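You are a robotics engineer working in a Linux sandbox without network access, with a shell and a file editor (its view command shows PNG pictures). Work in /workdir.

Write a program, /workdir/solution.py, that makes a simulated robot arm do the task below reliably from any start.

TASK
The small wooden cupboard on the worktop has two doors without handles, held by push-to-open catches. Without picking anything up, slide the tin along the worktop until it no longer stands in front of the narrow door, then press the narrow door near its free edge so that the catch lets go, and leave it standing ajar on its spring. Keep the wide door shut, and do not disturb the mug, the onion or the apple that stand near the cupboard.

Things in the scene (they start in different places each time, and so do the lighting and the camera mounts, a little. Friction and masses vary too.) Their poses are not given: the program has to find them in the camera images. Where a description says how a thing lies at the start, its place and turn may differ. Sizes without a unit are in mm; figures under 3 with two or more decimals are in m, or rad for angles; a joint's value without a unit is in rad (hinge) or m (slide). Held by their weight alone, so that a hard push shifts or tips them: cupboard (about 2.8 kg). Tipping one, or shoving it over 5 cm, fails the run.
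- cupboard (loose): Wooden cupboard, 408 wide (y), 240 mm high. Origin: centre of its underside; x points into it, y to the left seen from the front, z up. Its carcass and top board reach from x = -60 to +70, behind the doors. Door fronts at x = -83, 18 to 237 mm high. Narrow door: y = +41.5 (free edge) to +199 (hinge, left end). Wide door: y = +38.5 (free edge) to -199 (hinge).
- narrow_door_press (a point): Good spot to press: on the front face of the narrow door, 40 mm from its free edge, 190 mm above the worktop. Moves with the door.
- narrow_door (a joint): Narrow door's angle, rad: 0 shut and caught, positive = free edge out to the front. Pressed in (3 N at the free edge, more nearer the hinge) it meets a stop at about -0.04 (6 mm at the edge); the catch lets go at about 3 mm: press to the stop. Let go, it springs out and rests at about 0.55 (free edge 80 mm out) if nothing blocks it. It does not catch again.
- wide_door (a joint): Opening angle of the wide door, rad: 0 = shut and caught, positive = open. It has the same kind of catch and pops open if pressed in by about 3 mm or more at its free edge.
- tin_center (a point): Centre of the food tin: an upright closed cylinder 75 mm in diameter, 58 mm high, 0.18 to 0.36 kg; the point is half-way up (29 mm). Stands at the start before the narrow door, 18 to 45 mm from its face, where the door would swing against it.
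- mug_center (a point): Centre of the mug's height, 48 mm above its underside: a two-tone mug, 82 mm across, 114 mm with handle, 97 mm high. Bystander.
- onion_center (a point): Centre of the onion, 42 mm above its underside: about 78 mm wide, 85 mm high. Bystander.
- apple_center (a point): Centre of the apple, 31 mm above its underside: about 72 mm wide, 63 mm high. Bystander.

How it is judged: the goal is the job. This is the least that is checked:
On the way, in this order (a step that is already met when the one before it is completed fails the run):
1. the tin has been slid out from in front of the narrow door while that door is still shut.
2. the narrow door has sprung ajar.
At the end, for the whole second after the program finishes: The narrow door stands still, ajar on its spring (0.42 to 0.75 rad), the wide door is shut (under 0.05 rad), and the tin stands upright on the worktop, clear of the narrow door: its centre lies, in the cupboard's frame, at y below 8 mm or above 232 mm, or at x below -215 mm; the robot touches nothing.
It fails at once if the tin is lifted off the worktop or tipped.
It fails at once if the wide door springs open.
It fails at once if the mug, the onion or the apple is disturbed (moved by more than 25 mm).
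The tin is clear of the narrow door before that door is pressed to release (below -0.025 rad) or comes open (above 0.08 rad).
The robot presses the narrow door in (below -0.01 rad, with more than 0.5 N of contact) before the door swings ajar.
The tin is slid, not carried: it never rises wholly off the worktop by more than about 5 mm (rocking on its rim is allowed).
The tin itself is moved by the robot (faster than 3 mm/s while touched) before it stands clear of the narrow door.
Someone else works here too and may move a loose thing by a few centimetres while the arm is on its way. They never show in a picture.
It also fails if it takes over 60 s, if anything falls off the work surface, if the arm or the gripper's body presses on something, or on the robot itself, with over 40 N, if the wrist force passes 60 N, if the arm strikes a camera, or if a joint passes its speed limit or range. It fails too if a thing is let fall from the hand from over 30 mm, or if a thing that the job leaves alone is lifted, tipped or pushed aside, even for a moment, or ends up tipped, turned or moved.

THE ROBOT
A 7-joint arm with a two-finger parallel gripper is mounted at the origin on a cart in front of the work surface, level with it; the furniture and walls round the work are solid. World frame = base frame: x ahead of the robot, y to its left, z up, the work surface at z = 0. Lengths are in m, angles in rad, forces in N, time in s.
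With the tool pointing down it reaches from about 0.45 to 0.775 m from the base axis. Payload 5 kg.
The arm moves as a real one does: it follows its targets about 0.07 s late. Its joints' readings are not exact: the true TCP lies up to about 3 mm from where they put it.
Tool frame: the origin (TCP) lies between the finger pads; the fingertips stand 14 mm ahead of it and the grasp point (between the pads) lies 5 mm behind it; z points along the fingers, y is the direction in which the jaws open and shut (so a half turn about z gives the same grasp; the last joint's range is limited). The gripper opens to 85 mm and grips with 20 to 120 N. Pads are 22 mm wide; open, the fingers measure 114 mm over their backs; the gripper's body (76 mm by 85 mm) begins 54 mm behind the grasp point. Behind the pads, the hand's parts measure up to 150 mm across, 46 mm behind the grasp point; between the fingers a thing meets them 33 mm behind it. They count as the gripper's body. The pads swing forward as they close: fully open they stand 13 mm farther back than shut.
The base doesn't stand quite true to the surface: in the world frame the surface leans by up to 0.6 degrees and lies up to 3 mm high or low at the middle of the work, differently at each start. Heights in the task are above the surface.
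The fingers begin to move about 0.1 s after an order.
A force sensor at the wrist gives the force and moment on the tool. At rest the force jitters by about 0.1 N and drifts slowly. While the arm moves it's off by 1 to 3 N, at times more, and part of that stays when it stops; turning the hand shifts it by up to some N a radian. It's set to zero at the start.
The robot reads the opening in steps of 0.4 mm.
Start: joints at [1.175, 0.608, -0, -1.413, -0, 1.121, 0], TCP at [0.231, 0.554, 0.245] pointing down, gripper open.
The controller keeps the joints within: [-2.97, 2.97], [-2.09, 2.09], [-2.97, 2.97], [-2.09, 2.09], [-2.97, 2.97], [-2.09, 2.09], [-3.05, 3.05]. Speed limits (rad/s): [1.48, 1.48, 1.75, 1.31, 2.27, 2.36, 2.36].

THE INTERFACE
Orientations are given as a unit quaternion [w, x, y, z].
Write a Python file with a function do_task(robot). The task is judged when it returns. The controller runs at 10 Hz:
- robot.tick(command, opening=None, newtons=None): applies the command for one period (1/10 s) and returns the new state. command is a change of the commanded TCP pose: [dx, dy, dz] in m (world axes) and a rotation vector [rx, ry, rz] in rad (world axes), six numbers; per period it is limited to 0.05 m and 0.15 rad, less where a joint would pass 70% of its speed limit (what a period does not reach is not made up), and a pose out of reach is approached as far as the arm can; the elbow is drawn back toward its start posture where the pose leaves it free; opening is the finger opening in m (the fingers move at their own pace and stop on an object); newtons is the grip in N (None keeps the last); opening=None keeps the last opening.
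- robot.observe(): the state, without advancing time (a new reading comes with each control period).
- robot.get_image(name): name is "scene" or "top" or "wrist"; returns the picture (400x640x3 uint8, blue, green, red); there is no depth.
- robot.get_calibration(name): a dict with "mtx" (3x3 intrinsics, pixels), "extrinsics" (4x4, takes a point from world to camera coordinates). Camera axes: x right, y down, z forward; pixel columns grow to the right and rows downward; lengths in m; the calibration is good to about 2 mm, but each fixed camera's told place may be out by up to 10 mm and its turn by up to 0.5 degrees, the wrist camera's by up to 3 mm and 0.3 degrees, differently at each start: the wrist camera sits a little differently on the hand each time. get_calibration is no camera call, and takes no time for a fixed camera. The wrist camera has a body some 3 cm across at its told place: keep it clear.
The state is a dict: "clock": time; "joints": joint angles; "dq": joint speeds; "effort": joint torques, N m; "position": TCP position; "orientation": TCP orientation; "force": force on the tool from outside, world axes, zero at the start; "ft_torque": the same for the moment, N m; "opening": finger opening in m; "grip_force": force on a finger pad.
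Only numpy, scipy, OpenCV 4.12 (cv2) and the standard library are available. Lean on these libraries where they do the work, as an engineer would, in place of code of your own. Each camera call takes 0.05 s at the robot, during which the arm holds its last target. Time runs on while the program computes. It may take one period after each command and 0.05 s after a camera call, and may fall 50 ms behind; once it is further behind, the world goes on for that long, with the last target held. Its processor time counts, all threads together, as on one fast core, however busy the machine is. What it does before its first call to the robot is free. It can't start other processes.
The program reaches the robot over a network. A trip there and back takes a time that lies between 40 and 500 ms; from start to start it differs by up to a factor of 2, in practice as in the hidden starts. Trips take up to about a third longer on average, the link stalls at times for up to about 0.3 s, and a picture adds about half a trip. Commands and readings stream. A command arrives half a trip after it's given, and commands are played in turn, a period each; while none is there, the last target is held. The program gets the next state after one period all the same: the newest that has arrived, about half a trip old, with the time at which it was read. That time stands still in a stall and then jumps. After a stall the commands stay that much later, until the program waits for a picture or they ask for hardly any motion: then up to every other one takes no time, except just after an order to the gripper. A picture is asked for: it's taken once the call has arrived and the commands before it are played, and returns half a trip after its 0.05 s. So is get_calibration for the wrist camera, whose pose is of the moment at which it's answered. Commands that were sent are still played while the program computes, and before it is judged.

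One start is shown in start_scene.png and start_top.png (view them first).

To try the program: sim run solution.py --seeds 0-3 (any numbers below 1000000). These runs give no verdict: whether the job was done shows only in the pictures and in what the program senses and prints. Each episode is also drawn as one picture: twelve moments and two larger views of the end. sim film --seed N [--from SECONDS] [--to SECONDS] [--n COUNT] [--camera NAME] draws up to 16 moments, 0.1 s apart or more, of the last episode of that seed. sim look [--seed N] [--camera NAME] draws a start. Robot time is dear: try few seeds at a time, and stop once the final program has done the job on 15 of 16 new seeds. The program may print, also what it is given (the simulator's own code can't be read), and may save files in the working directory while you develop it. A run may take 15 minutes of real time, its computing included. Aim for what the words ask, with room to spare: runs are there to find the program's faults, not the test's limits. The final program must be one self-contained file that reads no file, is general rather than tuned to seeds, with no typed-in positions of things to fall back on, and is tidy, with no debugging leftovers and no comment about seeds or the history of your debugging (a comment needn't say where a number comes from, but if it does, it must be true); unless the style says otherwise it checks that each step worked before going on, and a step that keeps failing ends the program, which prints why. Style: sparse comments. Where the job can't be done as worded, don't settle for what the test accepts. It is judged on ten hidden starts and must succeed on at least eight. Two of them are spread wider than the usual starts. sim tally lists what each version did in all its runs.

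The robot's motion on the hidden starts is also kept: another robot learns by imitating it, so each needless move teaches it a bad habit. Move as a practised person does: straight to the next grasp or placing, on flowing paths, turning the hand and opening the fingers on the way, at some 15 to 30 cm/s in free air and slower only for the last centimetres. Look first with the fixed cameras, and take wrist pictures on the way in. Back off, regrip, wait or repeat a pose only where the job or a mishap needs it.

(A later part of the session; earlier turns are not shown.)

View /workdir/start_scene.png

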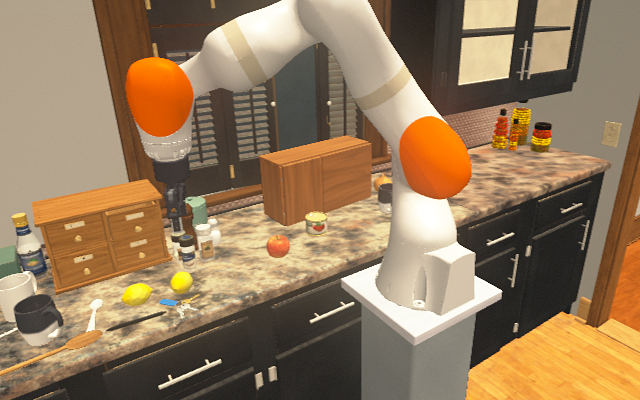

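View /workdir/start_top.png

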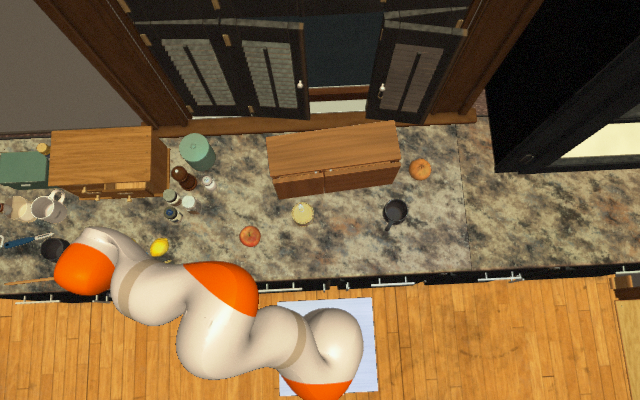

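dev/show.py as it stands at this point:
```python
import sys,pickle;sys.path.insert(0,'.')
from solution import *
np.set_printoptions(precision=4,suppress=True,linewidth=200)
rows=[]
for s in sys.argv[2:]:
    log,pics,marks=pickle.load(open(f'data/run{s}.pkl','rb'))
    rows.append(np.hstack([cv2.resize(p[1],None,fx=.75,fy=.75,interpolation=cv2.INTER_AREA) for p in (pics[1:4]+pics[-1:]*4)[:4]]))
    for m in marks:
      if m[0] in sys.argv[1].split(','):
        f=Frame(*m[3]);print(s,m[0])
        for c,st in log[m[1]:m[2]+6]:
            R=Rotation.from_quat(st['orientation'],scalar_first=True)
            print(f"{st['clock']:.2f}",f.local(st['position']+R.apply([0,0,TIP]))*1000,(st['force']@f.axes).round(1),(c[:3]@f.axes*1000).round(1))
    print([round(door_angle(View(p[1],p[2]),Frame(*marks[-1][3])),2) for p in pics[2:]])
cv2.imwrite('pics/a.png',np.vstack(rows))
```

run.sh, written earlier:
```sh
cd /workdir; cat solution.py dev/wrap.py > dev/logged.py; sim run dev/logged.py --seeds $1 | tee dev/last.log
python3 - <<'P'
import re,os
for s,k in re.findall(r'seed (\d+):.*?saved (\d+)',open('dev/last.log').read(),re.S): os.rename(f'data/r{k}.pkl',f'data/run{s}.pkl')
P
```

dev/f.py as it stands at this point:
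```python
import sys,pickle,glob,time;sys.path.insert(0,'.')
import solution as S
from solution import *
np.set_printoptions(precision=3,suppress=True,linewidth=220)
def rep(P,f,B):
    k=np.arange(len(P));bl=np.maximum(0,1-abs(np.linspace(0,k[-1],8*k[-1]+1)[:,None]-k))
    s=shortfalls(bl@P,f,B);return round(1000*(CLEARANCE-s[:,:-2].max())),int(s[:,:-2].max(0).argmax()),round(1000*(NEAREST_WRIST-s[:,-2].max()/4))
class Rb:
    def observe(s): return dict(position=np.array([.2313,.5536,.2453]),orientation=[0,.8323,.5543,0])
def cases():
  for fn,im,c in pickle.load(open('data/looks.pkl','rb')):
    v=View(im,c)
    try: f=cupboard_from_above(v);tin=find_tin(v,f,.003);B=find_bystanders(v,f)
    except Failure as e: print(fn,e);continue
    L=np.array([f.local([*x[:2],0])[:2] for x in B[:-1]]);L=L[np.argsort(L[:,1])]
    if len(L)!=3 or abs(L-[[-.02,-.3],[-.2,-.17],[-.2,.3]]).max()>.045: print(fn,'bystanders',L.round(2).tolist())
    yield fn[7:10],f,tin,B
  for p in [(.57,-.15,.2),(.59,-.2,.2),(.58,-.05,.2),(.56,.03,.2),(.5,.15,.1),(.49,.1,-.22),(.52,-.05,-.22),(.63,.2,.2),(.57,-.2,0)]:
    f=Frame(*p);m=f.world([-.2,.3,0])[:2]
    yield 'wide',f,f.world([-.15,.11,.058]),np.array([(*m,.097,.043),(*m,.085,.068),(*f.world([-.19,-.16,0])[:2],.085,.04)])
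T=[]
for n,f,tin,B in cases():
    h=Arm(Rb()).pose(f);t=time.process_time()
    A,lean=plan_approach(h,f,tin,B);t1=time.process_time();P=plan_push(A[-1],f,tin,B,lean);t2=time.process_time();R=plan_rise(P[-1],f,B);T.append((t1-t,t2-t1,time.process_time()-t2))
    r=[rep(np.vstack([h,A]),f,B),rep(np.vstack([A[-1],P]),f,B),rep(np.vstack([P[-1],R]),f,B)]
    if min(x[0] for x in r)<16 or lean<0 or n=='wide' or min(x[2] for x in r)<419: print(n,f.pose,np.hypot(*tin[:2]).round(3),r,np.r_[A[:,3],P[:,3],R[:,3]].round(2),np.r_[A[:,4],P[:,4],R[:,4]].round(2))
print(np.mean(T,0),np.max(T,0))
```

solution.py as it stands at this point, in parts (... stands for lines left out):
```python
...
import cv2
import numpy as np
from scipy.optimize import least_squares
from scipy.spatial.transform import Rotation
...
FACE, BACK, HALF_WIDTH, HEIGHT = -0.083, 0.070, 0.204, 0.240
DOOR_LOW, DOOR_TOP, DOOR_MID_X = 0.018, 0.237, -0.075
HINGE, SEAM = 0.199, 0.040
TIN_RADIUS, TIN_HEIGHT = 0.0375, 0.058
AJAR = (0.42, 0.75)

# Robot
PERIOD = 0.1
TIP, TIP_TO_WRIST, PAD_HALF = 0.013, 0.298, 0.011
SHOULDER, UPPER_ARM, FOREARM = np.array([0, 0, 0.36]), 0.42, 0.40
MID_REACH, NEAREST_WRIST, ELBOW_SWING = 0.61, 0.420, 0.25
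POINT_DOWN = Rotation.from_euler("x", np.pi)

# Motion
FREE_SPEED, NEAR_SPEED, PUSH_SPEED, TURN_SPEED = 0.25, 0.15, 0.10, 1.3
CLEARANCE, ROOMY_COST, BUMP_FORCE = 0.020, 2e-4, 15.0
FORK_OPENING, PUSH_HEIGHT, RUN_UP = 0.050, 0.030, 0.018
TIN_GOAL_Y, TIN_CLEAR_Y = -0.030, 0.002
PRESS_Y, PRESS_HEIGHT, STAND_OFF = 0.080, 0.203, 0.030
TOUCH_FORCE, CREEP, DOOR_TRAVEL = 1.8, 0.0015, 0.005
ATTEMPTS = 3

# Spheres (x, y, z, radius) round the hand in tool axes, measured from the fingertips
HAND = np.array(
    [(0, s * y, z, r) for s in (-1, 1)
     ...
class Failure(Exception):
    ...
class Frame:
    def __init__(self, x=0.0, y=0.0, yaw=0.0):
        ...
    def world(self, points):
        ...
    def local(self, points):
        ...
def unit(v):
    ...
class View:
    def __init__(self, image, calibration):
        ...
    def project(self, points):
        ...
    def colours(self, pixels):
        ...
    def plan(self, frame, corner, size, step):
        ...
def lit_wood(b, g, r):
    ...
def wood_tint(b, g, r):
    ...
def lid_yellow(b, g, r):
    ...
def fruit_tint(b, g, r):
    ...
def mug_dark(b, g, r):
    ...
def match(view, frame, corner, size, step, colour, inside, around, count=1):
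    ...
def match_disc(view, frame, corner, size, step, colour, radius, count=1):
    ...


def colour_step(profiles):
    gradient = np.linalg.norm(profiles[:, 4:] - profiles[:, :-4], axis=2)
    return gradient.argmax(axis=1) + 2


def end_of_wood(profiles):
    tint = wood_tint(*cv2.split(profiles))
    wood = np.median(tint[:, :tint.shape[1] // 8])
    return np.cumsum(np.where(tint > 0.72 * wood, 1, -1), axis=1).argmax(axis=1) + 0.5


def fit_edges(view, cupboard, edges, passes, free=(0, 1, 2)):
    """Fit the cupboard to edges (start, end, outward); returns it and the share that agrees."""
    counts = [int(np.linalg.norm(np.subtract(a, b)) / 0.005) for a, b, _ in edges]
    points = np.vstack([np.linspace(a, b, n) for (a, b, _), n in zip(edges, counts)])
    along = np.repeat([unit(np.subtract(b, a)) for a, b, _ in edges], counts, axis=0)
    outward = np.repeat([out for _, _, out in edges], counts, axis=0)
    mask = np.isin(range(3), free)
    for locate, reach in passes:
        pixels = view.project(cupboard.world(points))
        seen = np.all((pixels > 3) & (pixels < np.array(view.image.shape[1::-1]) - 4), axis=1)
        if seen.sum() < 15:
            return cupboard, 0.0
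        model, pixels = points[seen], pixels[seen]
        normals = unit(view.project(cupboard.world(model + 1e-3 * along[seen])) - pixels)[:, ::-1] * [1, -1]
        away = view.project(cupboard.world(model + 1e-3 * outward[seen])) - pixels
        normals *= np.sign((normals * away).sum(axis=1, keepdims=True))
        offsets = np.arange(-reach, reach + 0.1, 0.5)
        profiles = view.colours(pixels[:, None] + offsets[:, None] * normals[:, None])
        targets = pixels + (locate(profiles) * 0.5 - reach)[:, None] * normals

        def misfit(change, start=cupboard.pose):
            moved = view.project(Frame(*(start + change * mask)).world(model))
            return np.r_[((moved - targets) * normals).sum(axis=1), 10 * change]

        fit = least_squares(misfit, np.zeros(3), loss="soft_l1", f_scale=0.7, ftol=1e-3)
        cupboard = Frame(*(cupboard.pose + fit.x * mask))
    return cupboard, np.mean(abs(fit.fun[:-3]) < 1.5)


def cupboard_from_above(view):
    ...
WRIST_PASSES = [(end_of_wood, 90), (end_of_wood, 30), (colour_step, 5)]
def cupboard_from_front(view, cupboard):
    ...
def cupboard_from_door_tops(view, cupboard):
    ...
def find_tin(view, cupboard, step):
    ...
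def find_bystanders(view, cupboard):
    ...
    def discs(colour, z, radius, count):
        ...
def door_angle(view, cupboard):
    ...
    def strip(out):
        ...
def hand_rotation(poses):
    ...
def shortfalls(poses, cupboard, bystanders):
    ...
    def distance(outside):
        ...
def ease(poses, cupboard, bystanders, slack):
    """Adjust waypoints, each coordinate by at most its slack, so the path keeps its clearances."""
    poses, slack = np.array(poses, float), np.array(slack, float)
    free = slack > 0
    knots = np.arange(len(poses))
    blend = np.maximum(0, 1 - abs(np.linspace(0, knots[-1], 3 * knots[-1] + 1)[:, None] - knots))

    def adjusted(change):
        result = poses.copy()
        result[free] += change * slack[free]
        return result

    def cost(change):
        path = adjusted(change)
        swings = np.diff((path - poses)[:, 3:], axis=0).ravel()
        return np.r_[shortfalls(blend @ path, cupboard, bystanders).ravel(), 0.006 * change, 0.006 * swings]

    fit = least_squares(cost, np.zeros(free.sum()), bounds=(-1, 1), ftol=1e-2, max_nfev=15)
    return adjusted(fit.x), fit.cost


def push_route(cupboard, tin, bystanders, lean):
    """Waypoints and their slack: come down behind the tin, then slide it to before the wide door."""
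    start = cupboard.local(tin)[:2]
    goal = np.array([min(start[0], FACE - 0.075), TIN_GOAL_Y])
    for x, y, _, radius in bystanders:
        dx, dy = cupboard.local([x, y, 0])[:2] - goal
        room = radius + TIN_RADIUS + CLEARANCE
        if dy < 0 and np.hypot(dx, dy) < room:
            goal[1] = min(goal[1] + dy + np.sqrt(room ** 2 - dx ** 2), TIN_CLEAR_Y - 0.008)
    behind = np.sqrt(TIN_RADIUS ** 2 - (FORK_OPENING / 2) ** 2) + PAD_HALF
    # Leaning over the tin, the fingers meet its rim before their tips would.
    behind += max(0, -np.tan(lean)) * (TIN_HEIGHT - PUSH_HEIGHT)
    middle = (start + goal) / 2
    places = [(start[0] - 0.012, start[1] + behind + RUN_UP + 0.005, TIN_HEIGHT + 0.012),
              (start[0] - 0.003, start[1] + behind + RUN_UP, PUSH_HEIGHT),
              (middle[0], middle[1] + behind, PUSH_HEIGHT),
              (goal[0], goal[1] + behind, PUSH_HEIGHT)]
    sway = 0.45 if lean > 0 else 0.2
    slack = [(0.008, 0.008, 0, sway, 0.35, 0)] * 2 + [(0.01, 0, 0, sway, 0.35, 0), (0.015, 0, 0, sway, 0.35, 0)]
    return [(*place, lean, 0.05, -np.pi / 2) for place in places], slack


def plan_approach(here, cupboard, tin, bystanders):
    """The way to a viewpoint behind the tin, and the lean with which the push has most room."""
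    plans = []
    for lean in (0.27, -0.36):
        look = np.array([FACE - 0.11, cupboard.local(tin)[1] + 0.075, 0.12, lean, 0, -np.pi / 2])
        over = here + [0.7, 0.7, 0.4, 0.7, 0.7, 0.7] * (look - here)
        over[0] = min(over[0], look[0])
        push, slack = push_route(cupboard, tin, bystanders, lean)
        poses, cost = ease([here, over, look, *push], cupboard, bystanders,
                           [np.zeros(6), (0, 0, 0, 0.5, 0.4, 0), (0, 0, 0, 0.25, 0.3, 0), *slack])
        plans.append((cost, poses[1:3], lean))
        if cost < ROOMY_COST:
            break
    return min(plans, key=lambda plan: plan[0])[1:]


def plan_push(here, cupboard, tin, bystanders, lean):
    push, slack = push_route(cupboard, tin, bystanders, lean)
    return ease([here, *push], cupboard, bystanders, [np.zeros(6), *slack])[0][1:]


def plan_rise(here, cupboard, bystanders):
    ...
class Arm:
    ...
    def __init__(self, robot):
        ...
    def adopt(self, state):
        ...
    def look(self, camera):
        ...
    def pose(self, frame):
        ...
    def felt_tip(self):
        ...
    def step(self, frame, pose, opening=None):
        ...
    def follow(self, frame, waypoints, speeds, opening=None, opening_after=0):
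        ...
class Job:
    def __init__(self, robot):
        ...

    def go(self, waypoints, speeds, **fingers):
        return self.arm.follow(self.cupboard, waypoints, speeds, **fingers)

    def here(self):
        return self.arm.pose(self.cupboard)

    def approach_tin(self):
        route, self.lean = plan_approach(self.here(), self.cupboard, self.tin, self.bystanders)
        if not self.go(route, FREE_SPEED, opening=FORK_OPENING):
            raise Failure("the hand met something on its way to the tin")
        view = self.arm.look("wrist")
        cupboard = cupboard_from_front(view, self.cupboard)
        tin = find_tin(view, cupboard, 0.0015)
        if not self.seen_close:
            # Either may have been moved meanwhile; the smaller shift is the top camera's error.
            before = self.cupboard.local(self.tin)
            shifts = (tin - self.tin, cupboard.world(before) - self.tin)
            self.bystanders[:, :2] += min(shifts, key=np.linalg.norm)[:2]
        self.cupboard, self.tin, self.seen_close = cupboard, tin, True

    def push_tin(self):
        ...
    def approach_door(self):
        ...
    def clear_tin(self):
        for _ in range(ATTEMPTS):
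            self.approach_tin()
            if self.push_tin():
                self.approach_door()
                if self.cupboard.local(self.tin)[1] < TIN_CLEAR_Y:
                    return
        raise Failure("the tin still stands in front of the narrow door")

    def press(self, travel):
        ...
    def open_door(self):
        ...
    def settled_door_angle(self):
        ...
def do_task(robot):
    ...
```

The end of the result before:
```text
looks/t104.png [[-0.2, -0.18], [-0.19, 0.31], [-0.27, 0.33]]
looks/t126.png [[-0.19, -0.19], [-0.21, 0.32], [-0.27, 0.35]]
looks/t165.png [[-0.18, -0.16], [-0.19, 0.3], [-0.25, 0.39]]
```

```bash
cd /workdir; python3 - <<'E'
s=open('solution.py').read()
s=s.replace('''            if self.push_tin():
                self.approach_door()
                if self.cupboard.local(self.tin)[1] < TIN_CLEAR_Y:
                    return
''','''            if self.tin_is_clear() or self.push_tin():
                self.approach_door()
                if self.tin_is_clear():
                    return
''')
s=s.replace('''    def approach_tin(self):''','''    def tin_is_clear(self):
        return self.cupboard.local(self.tin)[1] < TIN_CLEAR_Y

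    def approach_tin(self):''')
open('solution.py','w').write(s)
E
bash dev/run.sh 2,3,113,132,138,142 | cut -c1-190
```

```text
seed 2: ran (12.67 s, 0.15 s of it while the program computed)
  peaks (forces smoothed over 0.04 s; joint_speed as a share of its limit): {'wrist_N': 6.93, 'joint_speed': 0.6}
  printed:
    __init__      t=0.1 [ 0.597 -0.028 -0.126] tin [0.462 0.111] [-0.151  0.121] hand [-0.436  0.531  0.232  0.    -0.     1.301] F 0.0 None
    approach_tin  t=3.1 [ 0.585 -0.029 -0.141] tin [0.454 0.11 ] [-0.15   0.119] hand [-0.185  0.196  0.12   0.27   0.006 -1.557] F 2.4 None
    push_tin      t=5.9 [ 0.585 -0.029 -0.141] tin [0.454 0.11 ] [-0.15   0.119] hand [-0.16   0.009  0.03   0.304  0.116 -1.571] F 2.8 True
    approach_door t=8.1 [ 0.585 -0.025 -0.119] tin [ 0.423 -0.032] [-0.16  -0.026] hand [-0.121  0.079  0.203  0.003  0.12  -0.021] F 1.6 None
    press         t=9.6 [ 0.585 -0.025 -0.119] tin [ 0.423 -0.032] [-0.16  -0.026] hand [-0.086  0.08   0.203  0.003  0.12  -0.021] F 6.9 None
    settled_door_angle t=11.3 [ 0.585 -0.025 -0.119] tin [ 0.423 -0.032] [-0.16  -0.026] hand [-0.158  0.08   0.272  0.003  0.     0.   ] F 0.7 0.5559999999999995
    Done: tin at y = -26 mm, narrow door at 0.56 rad.
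    saved 45074
seed 3: ran (12.74 s, 0.09 s of it while the program computed)
  peaks (forces smoothed over 0.04 s; joint_speed as a share of its limit): {'wrist_N': 6.04, 'joint_speed': 0.61}
  printed:
    __init__      t=0.1 [ 0.58  -0.028  0.031] tin [0.417 0.067] [-0.16  0.1 ] hand [-0.331  0.592  0.232  0.    -0.     1.144] F 0.0 None
    approach_tin  t=2.9 [ 0.582 -0.02   0.01 ] tin [0.418 0.08 ] [-0.163  0.101] hand [-0.198  0.163  0.12   0.27   0.006 -1.551] F 3.0 None
    push_tin      t=5.5 [ 0.582 -0.02   0.01 ] tin [0.418 0.08 ] [-0.163  0.101] hand [-0.168  0.009  0.03   0.348  0.018 -1.571] F 2.2 True
    approach_door t=7.8 [ 0.579 -0.015  0.029] tin [ 0.415 -0.044] [-0.165 -0.025] hand [-0.12   0.077  0.203  0.003  0.12  -0.019] F 2.1 None
    press         t=9.2 [ 0.579 -0.015  0.029] tin [ 0.415 -0.044] [-0.165 -0.025] hand [-0.087  0.08   0.203  0.003  0.12  -0.019] F 6.0 None
    settled_door_angle t=11.4 [ 0.579 -0.015  0.029] tin [ 0.415 -0.044] [-0.165 -0.025] hand [-0.158  0.08   0.272  0.003  0.     0.   ] F 0.7 0.5479999999999995
    Done: tin at y = -24 mm, narrow door at 0.55 rad.
    saved 16747
seed 113: ran (12.56 s, 0.17 s of it while the program computed)
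  peaks (forces smoothed over 0.04 s; joint_speed as a share of its limit): {'wrist_N': 7.5, 'joint_speed': 0.69}
  printed:
    __init__      t=0.1 [ 0.595 -0.058  0.024] tin [0.438 0.072] [-0.154  0.133] hand [-0.349  0.62   0.232  0.     0.     1.151] F 0.0 None
    approach_tin  t=3.0 [ 0.585 -0.067  0.018] tin [0.429 0.066] [-0.154  0.136] hand [-0.184  0.216  0.12   0.209 -0.109 -1.566] F 2.6 None
    push_tin      t=5.9 [ 0.585 -0.067  0.018] tin [0.429 0.066] [-0.154  0.136] hand [-0.166  0.009  0.03   0.526  0.04  -1.571] F 3.2 True
    approach_door t=8.2 [ 0.587 -0.06   0.035] tin [ 0.424 -0.093] [-0.165 -0.028] hand [-0.125  0.075  0.203  0.003  0.12  -0.017] F 1.6 None
    press         t=9.5 [ 0.587 -0.06   0.035] tin [ 0.424 -0.093] [-0.165 -0.028] hand [-0.089  0.08   0.203  0.003  0.12  -0.017] F 7.5 None
    settled_door_angle t=11.2 [ 0.587 -0.06   0.035] tin [ 0.424 -0.093] [-0.165 -0.028] hand [-0.158  0.08   0.272  0.003 -0.    -0.   ] F 0.4 0.5359999999999995
    Done: tin at y = -28 mm, narrow door at 0.54 rad.
    saved 26663
seed 132: ran (12.43 s, 0.21 s of it while the program computed)
  peaks (forces smoothed over 0.04 s; joint_speed as a share of its limit): {'wrist_N': 10.79, 'joint_speed': 0.51}
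  printed:
    __init__      t=0.1 [ 0.601 -0.058  0.114] tin [0.444 0.037] [-0.145  0.112] hand [-0.298  0.649  0.232  0.    -0.     1.061] F 0.0 None
    approach_tin  t=2.9 [ 0.591 -0.055  0.098] tin [0.439 0.04 ] [-0.142  0.109] hand [-0.186  0.18   0.12  -0.317 -0.096 -1.556] F 2.8 None
    push_tin      t=5.6 [ 0.591 -0.055  0.098] tin [0.439 0.04 ] [-0.142  0.109] hand [-0.159  0.019  0.03  -0.365  0.123 -1.571] F 10.0 True
    approach_door t=7.8 [ 0.59  -0.051  0.117] tin [ 0.432 -0.101] [-0.163 -0.031] hand [-0.122  0.078  0.203  0.002  0.12  -0.019] F 1.6 None
    press         t=9.3 [ 0.59  -0.051  0.117] tin [ 0.432 -0.101] [-0.163 -0.031] hand [-0.087  0.08   0.203  0.002  0.12  -0.019] F 5.4 None
    settled_door_angle t=11.1 [ 0.59  -0.051  0.117] tin [ 0.432 -0.101] [-0.163 -0.031] hand [-0.158  0.08   0.272  0.002  0.    -0.   ] F 0.4 0.5679999999999994
    Done: tin at y = -31 mm, narrow door at 0.57 rad.
    saved 14130
seed 138: ran (4.52 s, 0.21 s of it while the program computed)
  peaks (forces smoothed over 0.04 s; joint_speed as a share of its limit): {'wrist_N': 2.14, 'joint_speed': 0.5}
  printed:
    __init__      t=0.1 [ 0.588 -0.124  0.136] tin [ 0.429 -0.036] [-0.145  0.109] hand [-0.261  0.72   0.232  0.    -0.     1.039] F 0.0 None
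    Stopped: the narrow door's outline is not to be found in the wrist picture.
    saved 90298
seed 142: ran (11.49 s, 0.63 s of it while the program computed)
  peaks (forces smoothed over 0.04 s; joint_speed as a share of its limit): {'wrist_N': 56.15, 'joint_speed': 0.5}
  printed:
    __init__      t=0.1 [ 0.575 -0.096  0.138] tin [0.411 0.012] [-0.148  0.13 ] hand [-0.252  0.691  0.232  0.    -0.     1.037] F 0.0 None
    approach_tin  t=2.9 [ 0.58  -0.103  0.12 ] tin [0.419 0.007] [-0.147  0.129] hand [-0.201  0.209  0.12  -0.384 -0.184 -1.554] F 3.4 None
    push_tin      t=4.8 [ 0.58  -0.103  0.12 ] tin [0.419 0.007] [-0.147  0.129] hand [-0.197  0.208  0.115 -0.391 -0.168 -1.556] F 42.6 False
    approach_tin  t=5.6 [ 0.582 -0.1    0.123] tin [0.42  0.002] [-0.148  0.121] hand [-0.195  0.201  0.12  -0.44  -0.132 -1.573] F 1.4 None
    push_tin      t=7.5 [ 0.582 -0.1    0.123] tin [0.42  0.002] [-0.148  0.121] hand [-0.192  0.2    0.115 -0.452 -0.117 -1.573] F 37.6 False
    approach_tin  t=8.3 [ 0.582 -0.099  0.129] tin [ 0.419 -0.006] [-0.15   0.114] hand [-0.192  0.197  0.12  -0.417 -0.131 -1.577] F 1.7 None
    push_tin      t=10.1 [ 0.582 -0.099  0.129] tin [ 0.419 -0.006] [-0.15   0.114] hand [-0.189  0.196  0.115 -0.427 -0.116 -1.576] F 15.8 False
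    Stopped: the tin still stands in front of the narrow door.
    saved 10852
seed 2 drawn, picture: /workdir/pics/film_22_2.png
seed 3 drawn, picture: /workdir/pics/film_22_3.png
seed 113 drawn, picture: /workdir/pics/film_22_113.png
seed 132 drawn, picture: /workdir/pics/film_22_132.png
seed 138 drawn, picture: /workdir/pics/film_22_138.png
seed 142 drawn, picture: /workdir/pics/film_22_142.png
6 run
```

```bash
cd /workdir; python3 dev/show.py push_tin 132 142 | head -70; python3 - <<'E'
import pickle,cv2,numpy as np
cv2.imwrite('pics/a.png',np.hstack([pickle.load(open(f'data/run{s}.pkl','rb'))[1][1][1] for s in (132,138,142)]))
E
sim film --seed 142 --from 3.3 --to 4.4 --n 8 --camera wrist
```

View /workdir/pics/a.png

```text
132 push_tin
3.08 [-186.1697  180.3106  119.9281] [0.  0.1 0.5] [ 0.5 -0.1 -1.1]
3.17 [-185.6295  180.359   118.8384] [-0.2  0.8  1.2] [ 2.  -0.4 -4.5]
3.27 [-183.6979  180.4     114.726 ] [-0.1  0.9  2.2] [ 4.  -0.7 -9.1]
3.38 [-179.6812  180.3397  106.4959] [-0.   0.7  1.5] [  5.4  -1.  -12.6]
3.48 [-174.164   180.0582   94.8276] [-0.1  0.5  1. ] [  5.5  -1.2 -13.8]
3.58 [-168.2277  179.3241   81.5136] [ 0.7 -0.7 -0.7] [  4.7  -1.6 -14. ]
3.67 [-163.0188  178.028    67.7743] [ 0.1 -1.4 -0.1] [  3.6  -2.3 -13.6]
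3.77 [-158.8911  175.9127   54.4135] [-0.6 -0.6 -1.2] [  2.4  -3.8 -11.4]
3.88 [-156.1097  172.3498   42.856 ] [-0.1  0.2 -1.6] [ 1.2 -6.  -7.3]
3.98 [-154.4505  167.1209   35.3988] [1.  3.6 8.8] [ 0.1 -8.2 -3.1]
4.08 [-154.1235  159.0463   31.4124] [1.1 2.3 5.4] [-0.5 -9.5 -0.6]
4.17 [-154.3991  149.7457   30.3732] [1.2 2.7 9.6] [-0.7 -9.8  0. ]
4.28 [-154.9328  139.8801   30.2448] [0.8 1.5 6.9] [-0.7 -9.8  0. ]
4.38 [-155.604   129.8953   30.1466] [-0.4  1.5  3.9] [-0.7 -9.8  0. ]
4.47 [-156.2861  120.0015   30.0841] [-1.1  1.3  3.1] [-0.7 -9.8  0. ]
4.58 [-156.9352  109.9808   30.0558] [0.3 0.6 1.8] [-0.6 -9.8  0. ]
4.67 [-157.5108  100.0909   30.0355] [-0.1  0.6  1.7] [-0.5 -9.8  0.1]
4.78 [-158.0334   90.2001   30.    ] [-0.2  0.3  0.2] [-0.3 -9.7  0.1]
4.88 [-158.3647   80.2649   29.9863] [-0.8  0.1 -0.3] [-0.2 -9.7  0.1]
4.97 [-158.5693   70.4088   29.9712] [-0.6  0.1 -0.4] [-0.1 -9.7  0.1]
5.08 [-158.7154   60.4467   29.975 ] [ 0.2 -0.6 -0.2] [-0.1 -9.7  0.1]
5.17 [-158.8567   50.6289   29.9752] [ 0.1  0.3 -1. ] [-0.1 -9.7  0.1]
5.28 [-158.9942   40.7583   29.984 ] [-0.7  1.2 -0.5] [-0.1 -8.9  0.1]
5.38 [-159.1003   31.6577   29.9941] [-0.1  0.3 -0.1] [-0.1 -6.5  0.1]
5.47 [-159.2014   24.6947   29.9971] [-0.3 -1.3 -0.2] [-0.  -3.2  0. ]
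5.58 [-159.2589   20.9792   29.9969] [-0.2  0.1  0. ] [-0.  -0.8  0. ]
5.67 [-159.2735   19.7324   30.0758] [ 0.3  0.2 -0.5] [-0.   0.4  1.1]
5.78 [-159.3264   19.9369   31.1414] [ 0.  -0.6 -1. ] [-0.1  1.6  4.4]
5.88 [-159.3924   21.4352   35.1866] [ 0.1 -0.5 -1.5] [-0.1  3.2  8.9]
5.97 [-159.4693   24.3202   43.3717] [ 0.1 -0.5 -1.2] [-0.1  4.4 12.2]
6.08 [-159.5348   28.4934   54.9708] [-0.1 -0.8 -0.5] [-0.1  5.1 13.2]
6.17 [-159.5772   33.455    67.8972] [-0.5 -0.4  0. ] [ 0.1  5.6 12.9]
[np.float64(-0.0), np.float64(0.57), np.float64(0.57)]
142 push_tin
3.09 [-200.532   209.4171  119.9234] [-0.  -1.   0.1] [ 0.7 -0.2 -1. ]
3.19 [-199.8307  209.293   118.9797] [-0.2 -0.6  0.9] [ 2.7 -0.9 -3.9]
3.29 [-197.2156  208.5338  115.437 ] [-0.6 -1.1  1.2] [ 5.3 -1.9 -7.7]
3.39 [-191.9988  207.0077  108.2652] [-0.1 -0.9  0.3] [  7.3  -2.5 -10.6]
3.49 [-184.6344  204.8428   98.2148] [-0.4 -0.3  0.6] [  7.6  -2.7 -11.8]
3.59 [-176.654   202.3695   86.7072] [-0.2 -0.7  0.3] [  6.5  -2.6 -12.3]
3.69 [-169.6223  199.9099   74.4648] [-0.2 -1.7  0.7] [  4.8  -2.5 -13.1]
3.79 [-164.2496  197.5765   61.6129] [ 0.7 -1.4 -0.1] [  3.   -2.8 -12.8]
3.89 [-160.689   194.8885   49.0141] [ 0.6 -0.6 -2.6] [  1.7  -4.5 -10. ]
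3.99 [-158.6316  190.7359   38.8079] [ 0.7 -0.7 -1.4] [ 0.7 -6.8 -5.4]
4.09 [-157.5218  185.0472   33.2662] [ 0.2 11.8 40.9] [ 0.1 -8.8 -1.7]
4.19 [-156.9308  179.4765   32.9621] [ 1.5  1.8 31.2] [-2.5 20.1 17. ]
4.29 [-159.7541  190.7598   44.5339] [1.1 2.5 0.6] [-3.   2.8 12.8]
4.39 [-163.1006  197.0456   58.1138] [ 0.9 -1.1  0.1] [-4.8  2.5 13.1]
4.49 [-167.9798  199.319    71.068 ] [ 0.7 -1.1 -0.3] [-6.5  2.6 12.3]
4.59 [-174.6353  201.7153   83.4375] [ 0.5 -1.2 -0.4] [-7.6  2.7 11.8]
4.69 [-182.5167  204.2386   95.2004] [ 0.1 -1.   0.2] [-7.3  2.5 10.6]
4.79 [-190.1741  206.4947  105.8535] [-0.4 -0.7  0.4] [-5.3  1.9  7.7]
5.05 [-196.9896  208.4034  115.2397] [ 0.2 -0.7 -0.3] [ 0.3 -0.5  0.4]
5.15 [-196.7452  208.0741  115.5851] [ 0.4 -0.1 -0.3] [ 0.9 -1.4  1.2]
5.25 [-195.8471  206.9801  116.6477] [ 0.2 -0.5 -0.4] [ 1.2 -1.8  1.5]
5.35 [-194.5757  205.4087  118.1438] [-0.2 -1.   0.3] [ 0.9 -1.4  1.2]
5.45 [-193.525   204.0914  119.3705] [-0.3 -1.4  0.3] [ 0.3 -0.5  0.4]
5.78 [-192.9177  203.4805  119.9337] [-0.2 -0.6 -0. ] [ 0.6 -0.2 -1. ]
142 push_tin
5.78 [-194.4736  200.4977  119.9337] [-0.2 -0.6 -0. ] [ 0.6 -0.2 -1. ]
5.88 [-193.8789  200.3652  118.9217] [-0.2 -0.7  1.4] [ 2.2 -0.9 -4.2]
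5.98 [-191.6689  199.7471  115.1151] [-0.3 -0.4  1.7] [ 4.5 -1.7 -8.4]
6.08 [-187.1869  198.4395  107.5129] [-0.1 -0.9  1.9] [  6.2  -2.3 -11.5]
6.18 [-180.9543  196.5317   96.6497] [-0.1 -1.  -0.3] [  6.3  -2.5 -12.7]
6.28 [-174.3271  194.3048   84.2388] [ 0.4 -1.8  0.2] [  5.2  -2.4 -13.1]
6.38 [-168.5873  192.0231   71.3139] [-0.3 -1.2 -0.1] [  3.7  -2.4 -13.5]
6.48 [-164.3833  189.6899   58.0538] [ 0.2 -1.2 -0.8] [  2.3  -3.1 -12.3]
6.58 [-161.6841  186.6779   45.7627] [-0.2 -0.5 -1.4] [ 1.3 -5.  -8.7]
6.68 [-160.0714  181.9098   36.6132] [ 0.2  0.1 -2.4] [ 0.7 -7.4 -4.1]
picture: /workdir/pics/part_0_142.png
```

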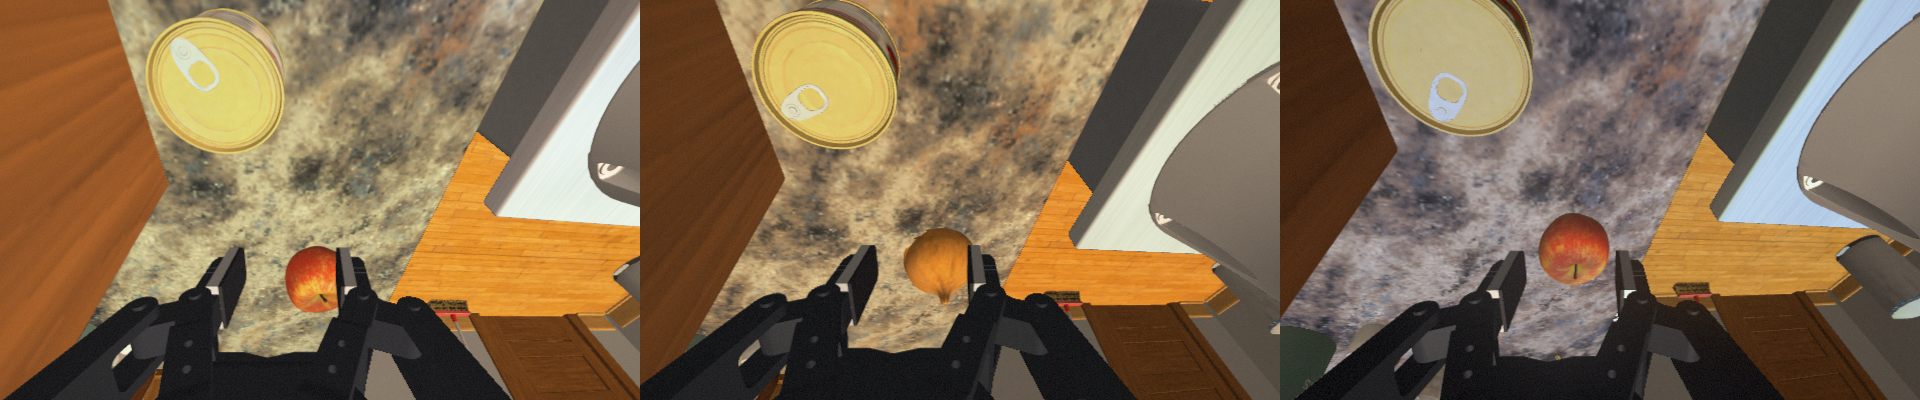

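```bash
cd /workdir; python3 - <<'E'
s=open('solution.py').read()
def sub(a,b,new):
    global s
    i=s.index(a);j=s.index(b,i);s=s[:i]+new+s[j:]
sub("def end_of_wood","def fit_edges",'''def end_of_wood(profiles):
    """Where each profile last has the hue with which the profiles begin."""
    hue = np.log((profiles[..., 2:] + 4) / (profiles[..., :2] + 4))
    wood = np.median(hue[:, :hue.shape[1] // 8], axis=(0, 1))
    alike = np.all(hue > 0.68 * wood, axis=2)
    return np.cumsum(np.where(alike, 1, -1), axis=1).argmax(axis=1) + 0.5


''')
s=s.replace("0.61, 0.420, 0.25","0.61, 0.417, 0.25")
s=s.replace("return adjusted(fit.x), fit.cost","path = adjusted(fit.x)\n    return path, shortfalls(blend @ path, cupboard, bystanders).max()")
s=s.replace('"""Adjust waypoints, each coordinate by at most its slack, so the path keeps its clearances."""','"""Adjust waypoints within their slack to keep the clearances; also returns the worst shortfall left."""')
sub("    # Leaning over the tin","def plan_approach",'''    sway, run_up, give = 0.45, RUN_UP, 0.008
    if lean < 0:
        # Leaning over the tin, the pads meet its rim early, and jam on it if they are still sinking.
        behind += np.tan(-lean) * (TIN_HEIGHT - PUSH_HEIGHT)
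        sway, run_up, give = 0.15, RUN_UP + 0.01, 0
    middle = (start + goal) / 2
    places = [(start[0] - 0.012, start[1] + behind + run_up + 0.005, TIN_HEIGHT + 0.012),
              (start[0] - 0.003, start[1] + behind + run_up, PUSH_HEIGHT),
              (middle[0], middle[1] + behind, PUSH_HEIGHT),
              (goal[0], goal[1] + behind, PUSH_HEIGHT)]
    slack = [(dx, dy, 0, sway, 0.35, 0) for dx, dy in ((0.008, give), (0.008, give), (0.012, 0), (0.015, 0))]
    return [(*place, lean, 0.05, -np.pi / 2) for place in places], slack


''')
sub("        poses, cost = ease([here, over","def plan_push",'''        poses, shortfall = ease([here, over, look, *push], cupboard, bystanders,
                                [np.zeros(6), (0, 0, 0, 0.5, 0.4, 0), (0, 0, 0, 0.25, 0.3, 0), *slack])
        plans.append((shortfall + 0.004 * (lean < 0), poses[1:3], lean))
        if shortfall < 0.6 * CLEARANCE:
            break
    return min(plans, key=lambda plan: plan[0])[1:]


''')
s=s.replace("CLEARANCE, ROOMY_COST, BUMP_FORCE = 0.020, 2e-4, 15.0","CLEARANCE, BUMP_FORCE = 0.020, 12.0")
s=s.replace("= 0.050, 0.030, 0.018","= 0.050, 0.032, 0.018")
open('solution.py','w').write(s)
E
sed -i "/bystanders',L/d; s/min(x\[2\] for x in r)<419/min(x[2] for x in r)<415/" dev/f.py; python3 dev/f.py
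cat > dev/g.py <<'E'
import sys,pickle,glob;sys.path.insert(0,'.')
import solution as S
from solution import *
np.set_printoptions(precision=3,suppress=True,linewidth=220)
fe=S.fit_edges;Q=[]
def fe2(*a,**k):
    r=fe(*a,**k);Q.append(r[1]);return r
S.fit_edges=fe2
for fn in sorted(glob.glob('data/run*.pkl')):
    log,pics,marks=pickle.load(open(fn,'rb'));V=[View(p[1],p[2]) for p in pics]
    f=cupboard_from_above(V[0]);o=[]
    steps=[(cupboard_from_front,1)]+([(cupboard_from_door_tops,2)] if len(marks)>3 and marks[3][0]=='approach_door' else [])
    for fun,i in steps:
        Q.clear();P=[];T=[]
        for e in ([0,0,0],[.035,.035,.06],[-.035,-.035,-.06],[.04,-.04,0],[-.04,.04,0]):
            try: g=fun(V[i],Frame(*(f.pose+e)));P.append(g.pose);T.append(find_tin(V[i],g,.0015))
            except Failure as x: P.append([9,9,9]);T.append([9,9,9])
        f=Frame(*P[0]);o+=[np.round(Q,2),np.ptp(P,axis=0),np.ptp(T,axis=0)[:2],'|']
    print(fn[8:-4],*o)
E
python3 dev/g.py
```

```text
107 [ 0.593 -0.085  0.058] 0.435 [(20, 0, 417), (15, 2, 417), (15, 2, 417)] [ 0.19  0.28  0.3   0.41  0.43  0.35  0.35  0.11 -0.  ] [-0.   -0.02  0.06  0.12  0.06  0.02 -0.01  0.05  0.12]
113 [ 0.584 -0.065  0.019] 0.432 [(20, 0, 417), (6, 3, 417), (13, 2, 417)] [0.18 0.22 0.07 0.05 0.39 0.41 0.46 0.17 0.  ] [-0.01 -0.12  0.06  0.1   0.09  0.03  0.03  0.04  0.12]
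114 [ 0.591 -0.127  0.047] 0.435 [(20, 0, 417), (13, 2, 416), (15, 2, 417)] [ 0.19  0.28  0.36  0.43  0.45  0.27  0.22  0.07 -0.  ] [-0.   -0.03  0.07  0.13  0.04  0.01  0.    0.06  0.12]
129 [ 0.59  -0.152  0.109] 0.432 [(20, 0, 417), (11, 2, 415), (17, 2, 417)] [ 0.21  0.32  0.42  0.5   0.55 -0.05 -0.05 -0.02 -0.  ] [-0.03 -0.11  0.01  0.04 -0.02 -0.04  0.    0.06  0.12]
130 [ 0.564 -0.091 -0.035] 0.42 [(20, 0, 417), (15, 2, 417), (15, 2, 417)] [0.19 0.27 0.31 0.44 0.55 0.58 0.67 0.3  0.  ] [ 0.    0.    0.11  0.19  0.09  0.01  0.02 -0.01  0.12]
133 [ 0.583 -0.024  0.015] 0.435 [(20, 0, 417), (15, 2, 417), (15, 2, 417)] [0.19 0.27 0.27 0.27 0.37 0.38 0.45 0.15 0.  ] [0.   0.   0.09 0.17 0.12 0.05 0.06 0.07 0.12]
138 [ 0.584 -0.122  0.122] 0.431 [(20, 0, 417), (7, 2, 414), (16, 2, 417)] [ 0.2   0.32  0.58  0.64  0.51 -0.18 -0.18 -0.06  0.  ] [-0.02 -0.14  0.05  0.09 -0.03 -0.05  0.01  0.06  0.12]
142 [ 0.581 -0.102  0.129] 0.418 [(20, 0, 417), (8, 2, 415), (15, 2, 417)] [ 0.18  0.33  0.38  0.44  0.44  0.26  0.21  0.01 -0.  ] [ 0.02 -0.09  0.01  0.04 -0.05 -0.07 -0.08  0.01  0.12]
168 [ 0.595 -0.054  0.081] 0.437 [(20, 0, 417), (15, 2, 417), (15, 2, 417)] [0.19 0.27 0.27 0.35 0.4  0.38 0.42 0.14 0.  ] [0.   0.   0.09 0.16 0.08 0.04 0.01 0.05 0.12]
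170 [0.588 0.004 0.129] 0.428 [(20, 0, 417), (15, 2, 417), (15, 2, 417)] [0.19 0.27 0.27 0.28 0.37 0.4  0.47 0.16 0.  ] [0.   0.   0.05 0.09 0.07 0.03 0.01 0.05 0.12]
172 [ 0.569 -0.085 -0.071] 0.423 [(20, 0, 417), (15, 2, 417), (15, 2, 417)] [0.19 0.27 0.27 0.29 0.46 0.44 0.49 0.19 0.  ] [0.   0.   0.06 0.14 0.1  0.01 0.02 0.04 0.12]
176 [ 0.581 -0.019  0.103] 0.431 [(20, 0, 417), (15, 2, 417), (15, 2, 417)] [0.19 0.27 0.33 0.38 0.49 0.5  0.58 0.23 0.  ] [0.   0.01 0.13 0.17 0.07 0.02 0.01 0.01 0.12]
wide [ 0.57 -0.15  0.2 ] 0.408 [(17, 12, 416), (15, 2, 417), (20, 2, 417)] [-0.47 -0.41 -0.51 -0.5  -0.36 -0.36 -0.36 -0.12 -0.  ] [-0.27 -0.14  0.01  0.06  0.2   0.13  0.14  0.07  0.12]
wide [ 0.59 -0.2   0.2 ] 0.438 [(20, 0, 417), (8, 2, 417), (20, 2, 417)] [ 0.02  0.13 -0.06 -0.11  0.05  0.16  0.16  0.05 -0.  ] [-0.22 -0.22 -0.05  0.02  0.07  0.1   0.11  0.06  0.12]
wide [ 0.58 -0.05  0.2 ] 0.412 [(20, 0, 417), (6, 2, 415), (13, 2, 417)] [ 0.2   0.35  0.46  0.39  0.38  0.13  0.02 -0.06 -0.  ] [-0.01 -0.12  0.01 -0.   -0.07 -0.06 -0.05 -0.    0.12]
wide [0.56 0.03 0.2 ] 0.406 [(20, 0, 417), (6, 13, 416), (6, 13, 416)] [0.19 0.29 0.39 0.33 0.58 0.55 0.67 0.35 0.  ] [-0.   -0.03  0.09  0.07  0.04 -0.05 -0.06 -0.06  0.12]
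wide [0.5  0.15 0.1 ] 0.419 [(20, 0, 417), (17, 2, 417), (17, 2, 417)] [0.19 0.27 0.26 0.21 0.34 0.47 0.49 0.18 0.  ] [0.   0.   0.1  0.17 0.14 0.05 0.08 0.06 0.12]
wide [ 0.49  0.1  -0.22] 0.439 [(20, 0, 417), (20, 2, 417), (20, 2, 417)] [0.19 0.27 0.26 0.21 0.27 0.37 0.37 0.12 0.  ] [0.   0.   0.1  0.17 0.16 0.11 0.13 0.07 0.12]
wide [ 0.52 -0.05 -0.22] 0.408 [(20, 0, 417), (15, 2, 417), (15, 2, 417)] [0.19 0.27 0.26 0.21 0.38 0.52 0.58 0.25 0.01] [0.   0.   0.1  0.17 0.09 0.03 0.06 0.04 0.1 ]
wide [0.63 0.2  0.2 ] 0.538 [(20, 0, 417), (20, 2, 417), (20, 2, 417)] [ 0.19  0.27  0.26  0.21  0.26  0.27  0.27  0.09 -0.  ] [0.   0.   0.1  0.18 0.16 0.13 0.14 0.07 0.12]
wide [ 0.57 -0.2   0.  ] 0.43 [(20, 0, 417), (17, 2, 417), (20, 2, 417)] [-0.18 -0.14 -0.45 -0.48 -0.36 -0.36 -0.36 -0.12  0.  ] [-0.2  -0.16  0.03  0.09  0.17  0.12  0.14  0.07  0.12]
[0.119 0.082 0.032] [0.382 0.308 0.116]
0 [0.98 0.98 0.98 1.   0.98] [0. 0. 0.] [0. 0.] | [0.88 0.91 0.94 0.88 0.38] [8.44  9.082 9.156] [8.604 9.074] |
1 [0.98 0.98 0.98 0.98 0.98] [0. 0. 0.] [0. 0.] | [1.   0.94 0.97 0.97 0.94] [0.    0.001 0.001] [0.    0.001] |
113 [1. 1. 1. 1. 1.] [0.    0.    0.001] [0. 0.] | [0.97 0.91 0.94 0.94 0.44] [8.413 9.06  8.965] [8.577 9.094] |
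132 [0.98 0.98 0.98 0.7  0.98] [0.01  0.005 0.112] [0. 0.] | [0.88 0.94 0.88 0.88 0.97] [0.    0.001 0.003] [0.    0.001] |
138 [1.   1.   1.   0.63 0.78] [0.039 0.006 0.356] [0.001 0.   ] |
142 [0.98 0.51 1.   0.   0.47] [8.42  9.103 8.879] [8.58  8.993] |
2 [0.98 0.98 0.98 0.98 0.98] [0.    0.    0.001] [0. 0.] | [1.   0.88 0.94 0.94 0.29] [8.415 9.026 9.121] [8.578 9.032] |
3 [0.99 0.99 0.99 0.99 0.99] [0.    0.    0.001] [0. 0.] | [0.88 0.91 0.97 0.85 0.94] [0.    0.001 0.003] [0.    0.001] |
```

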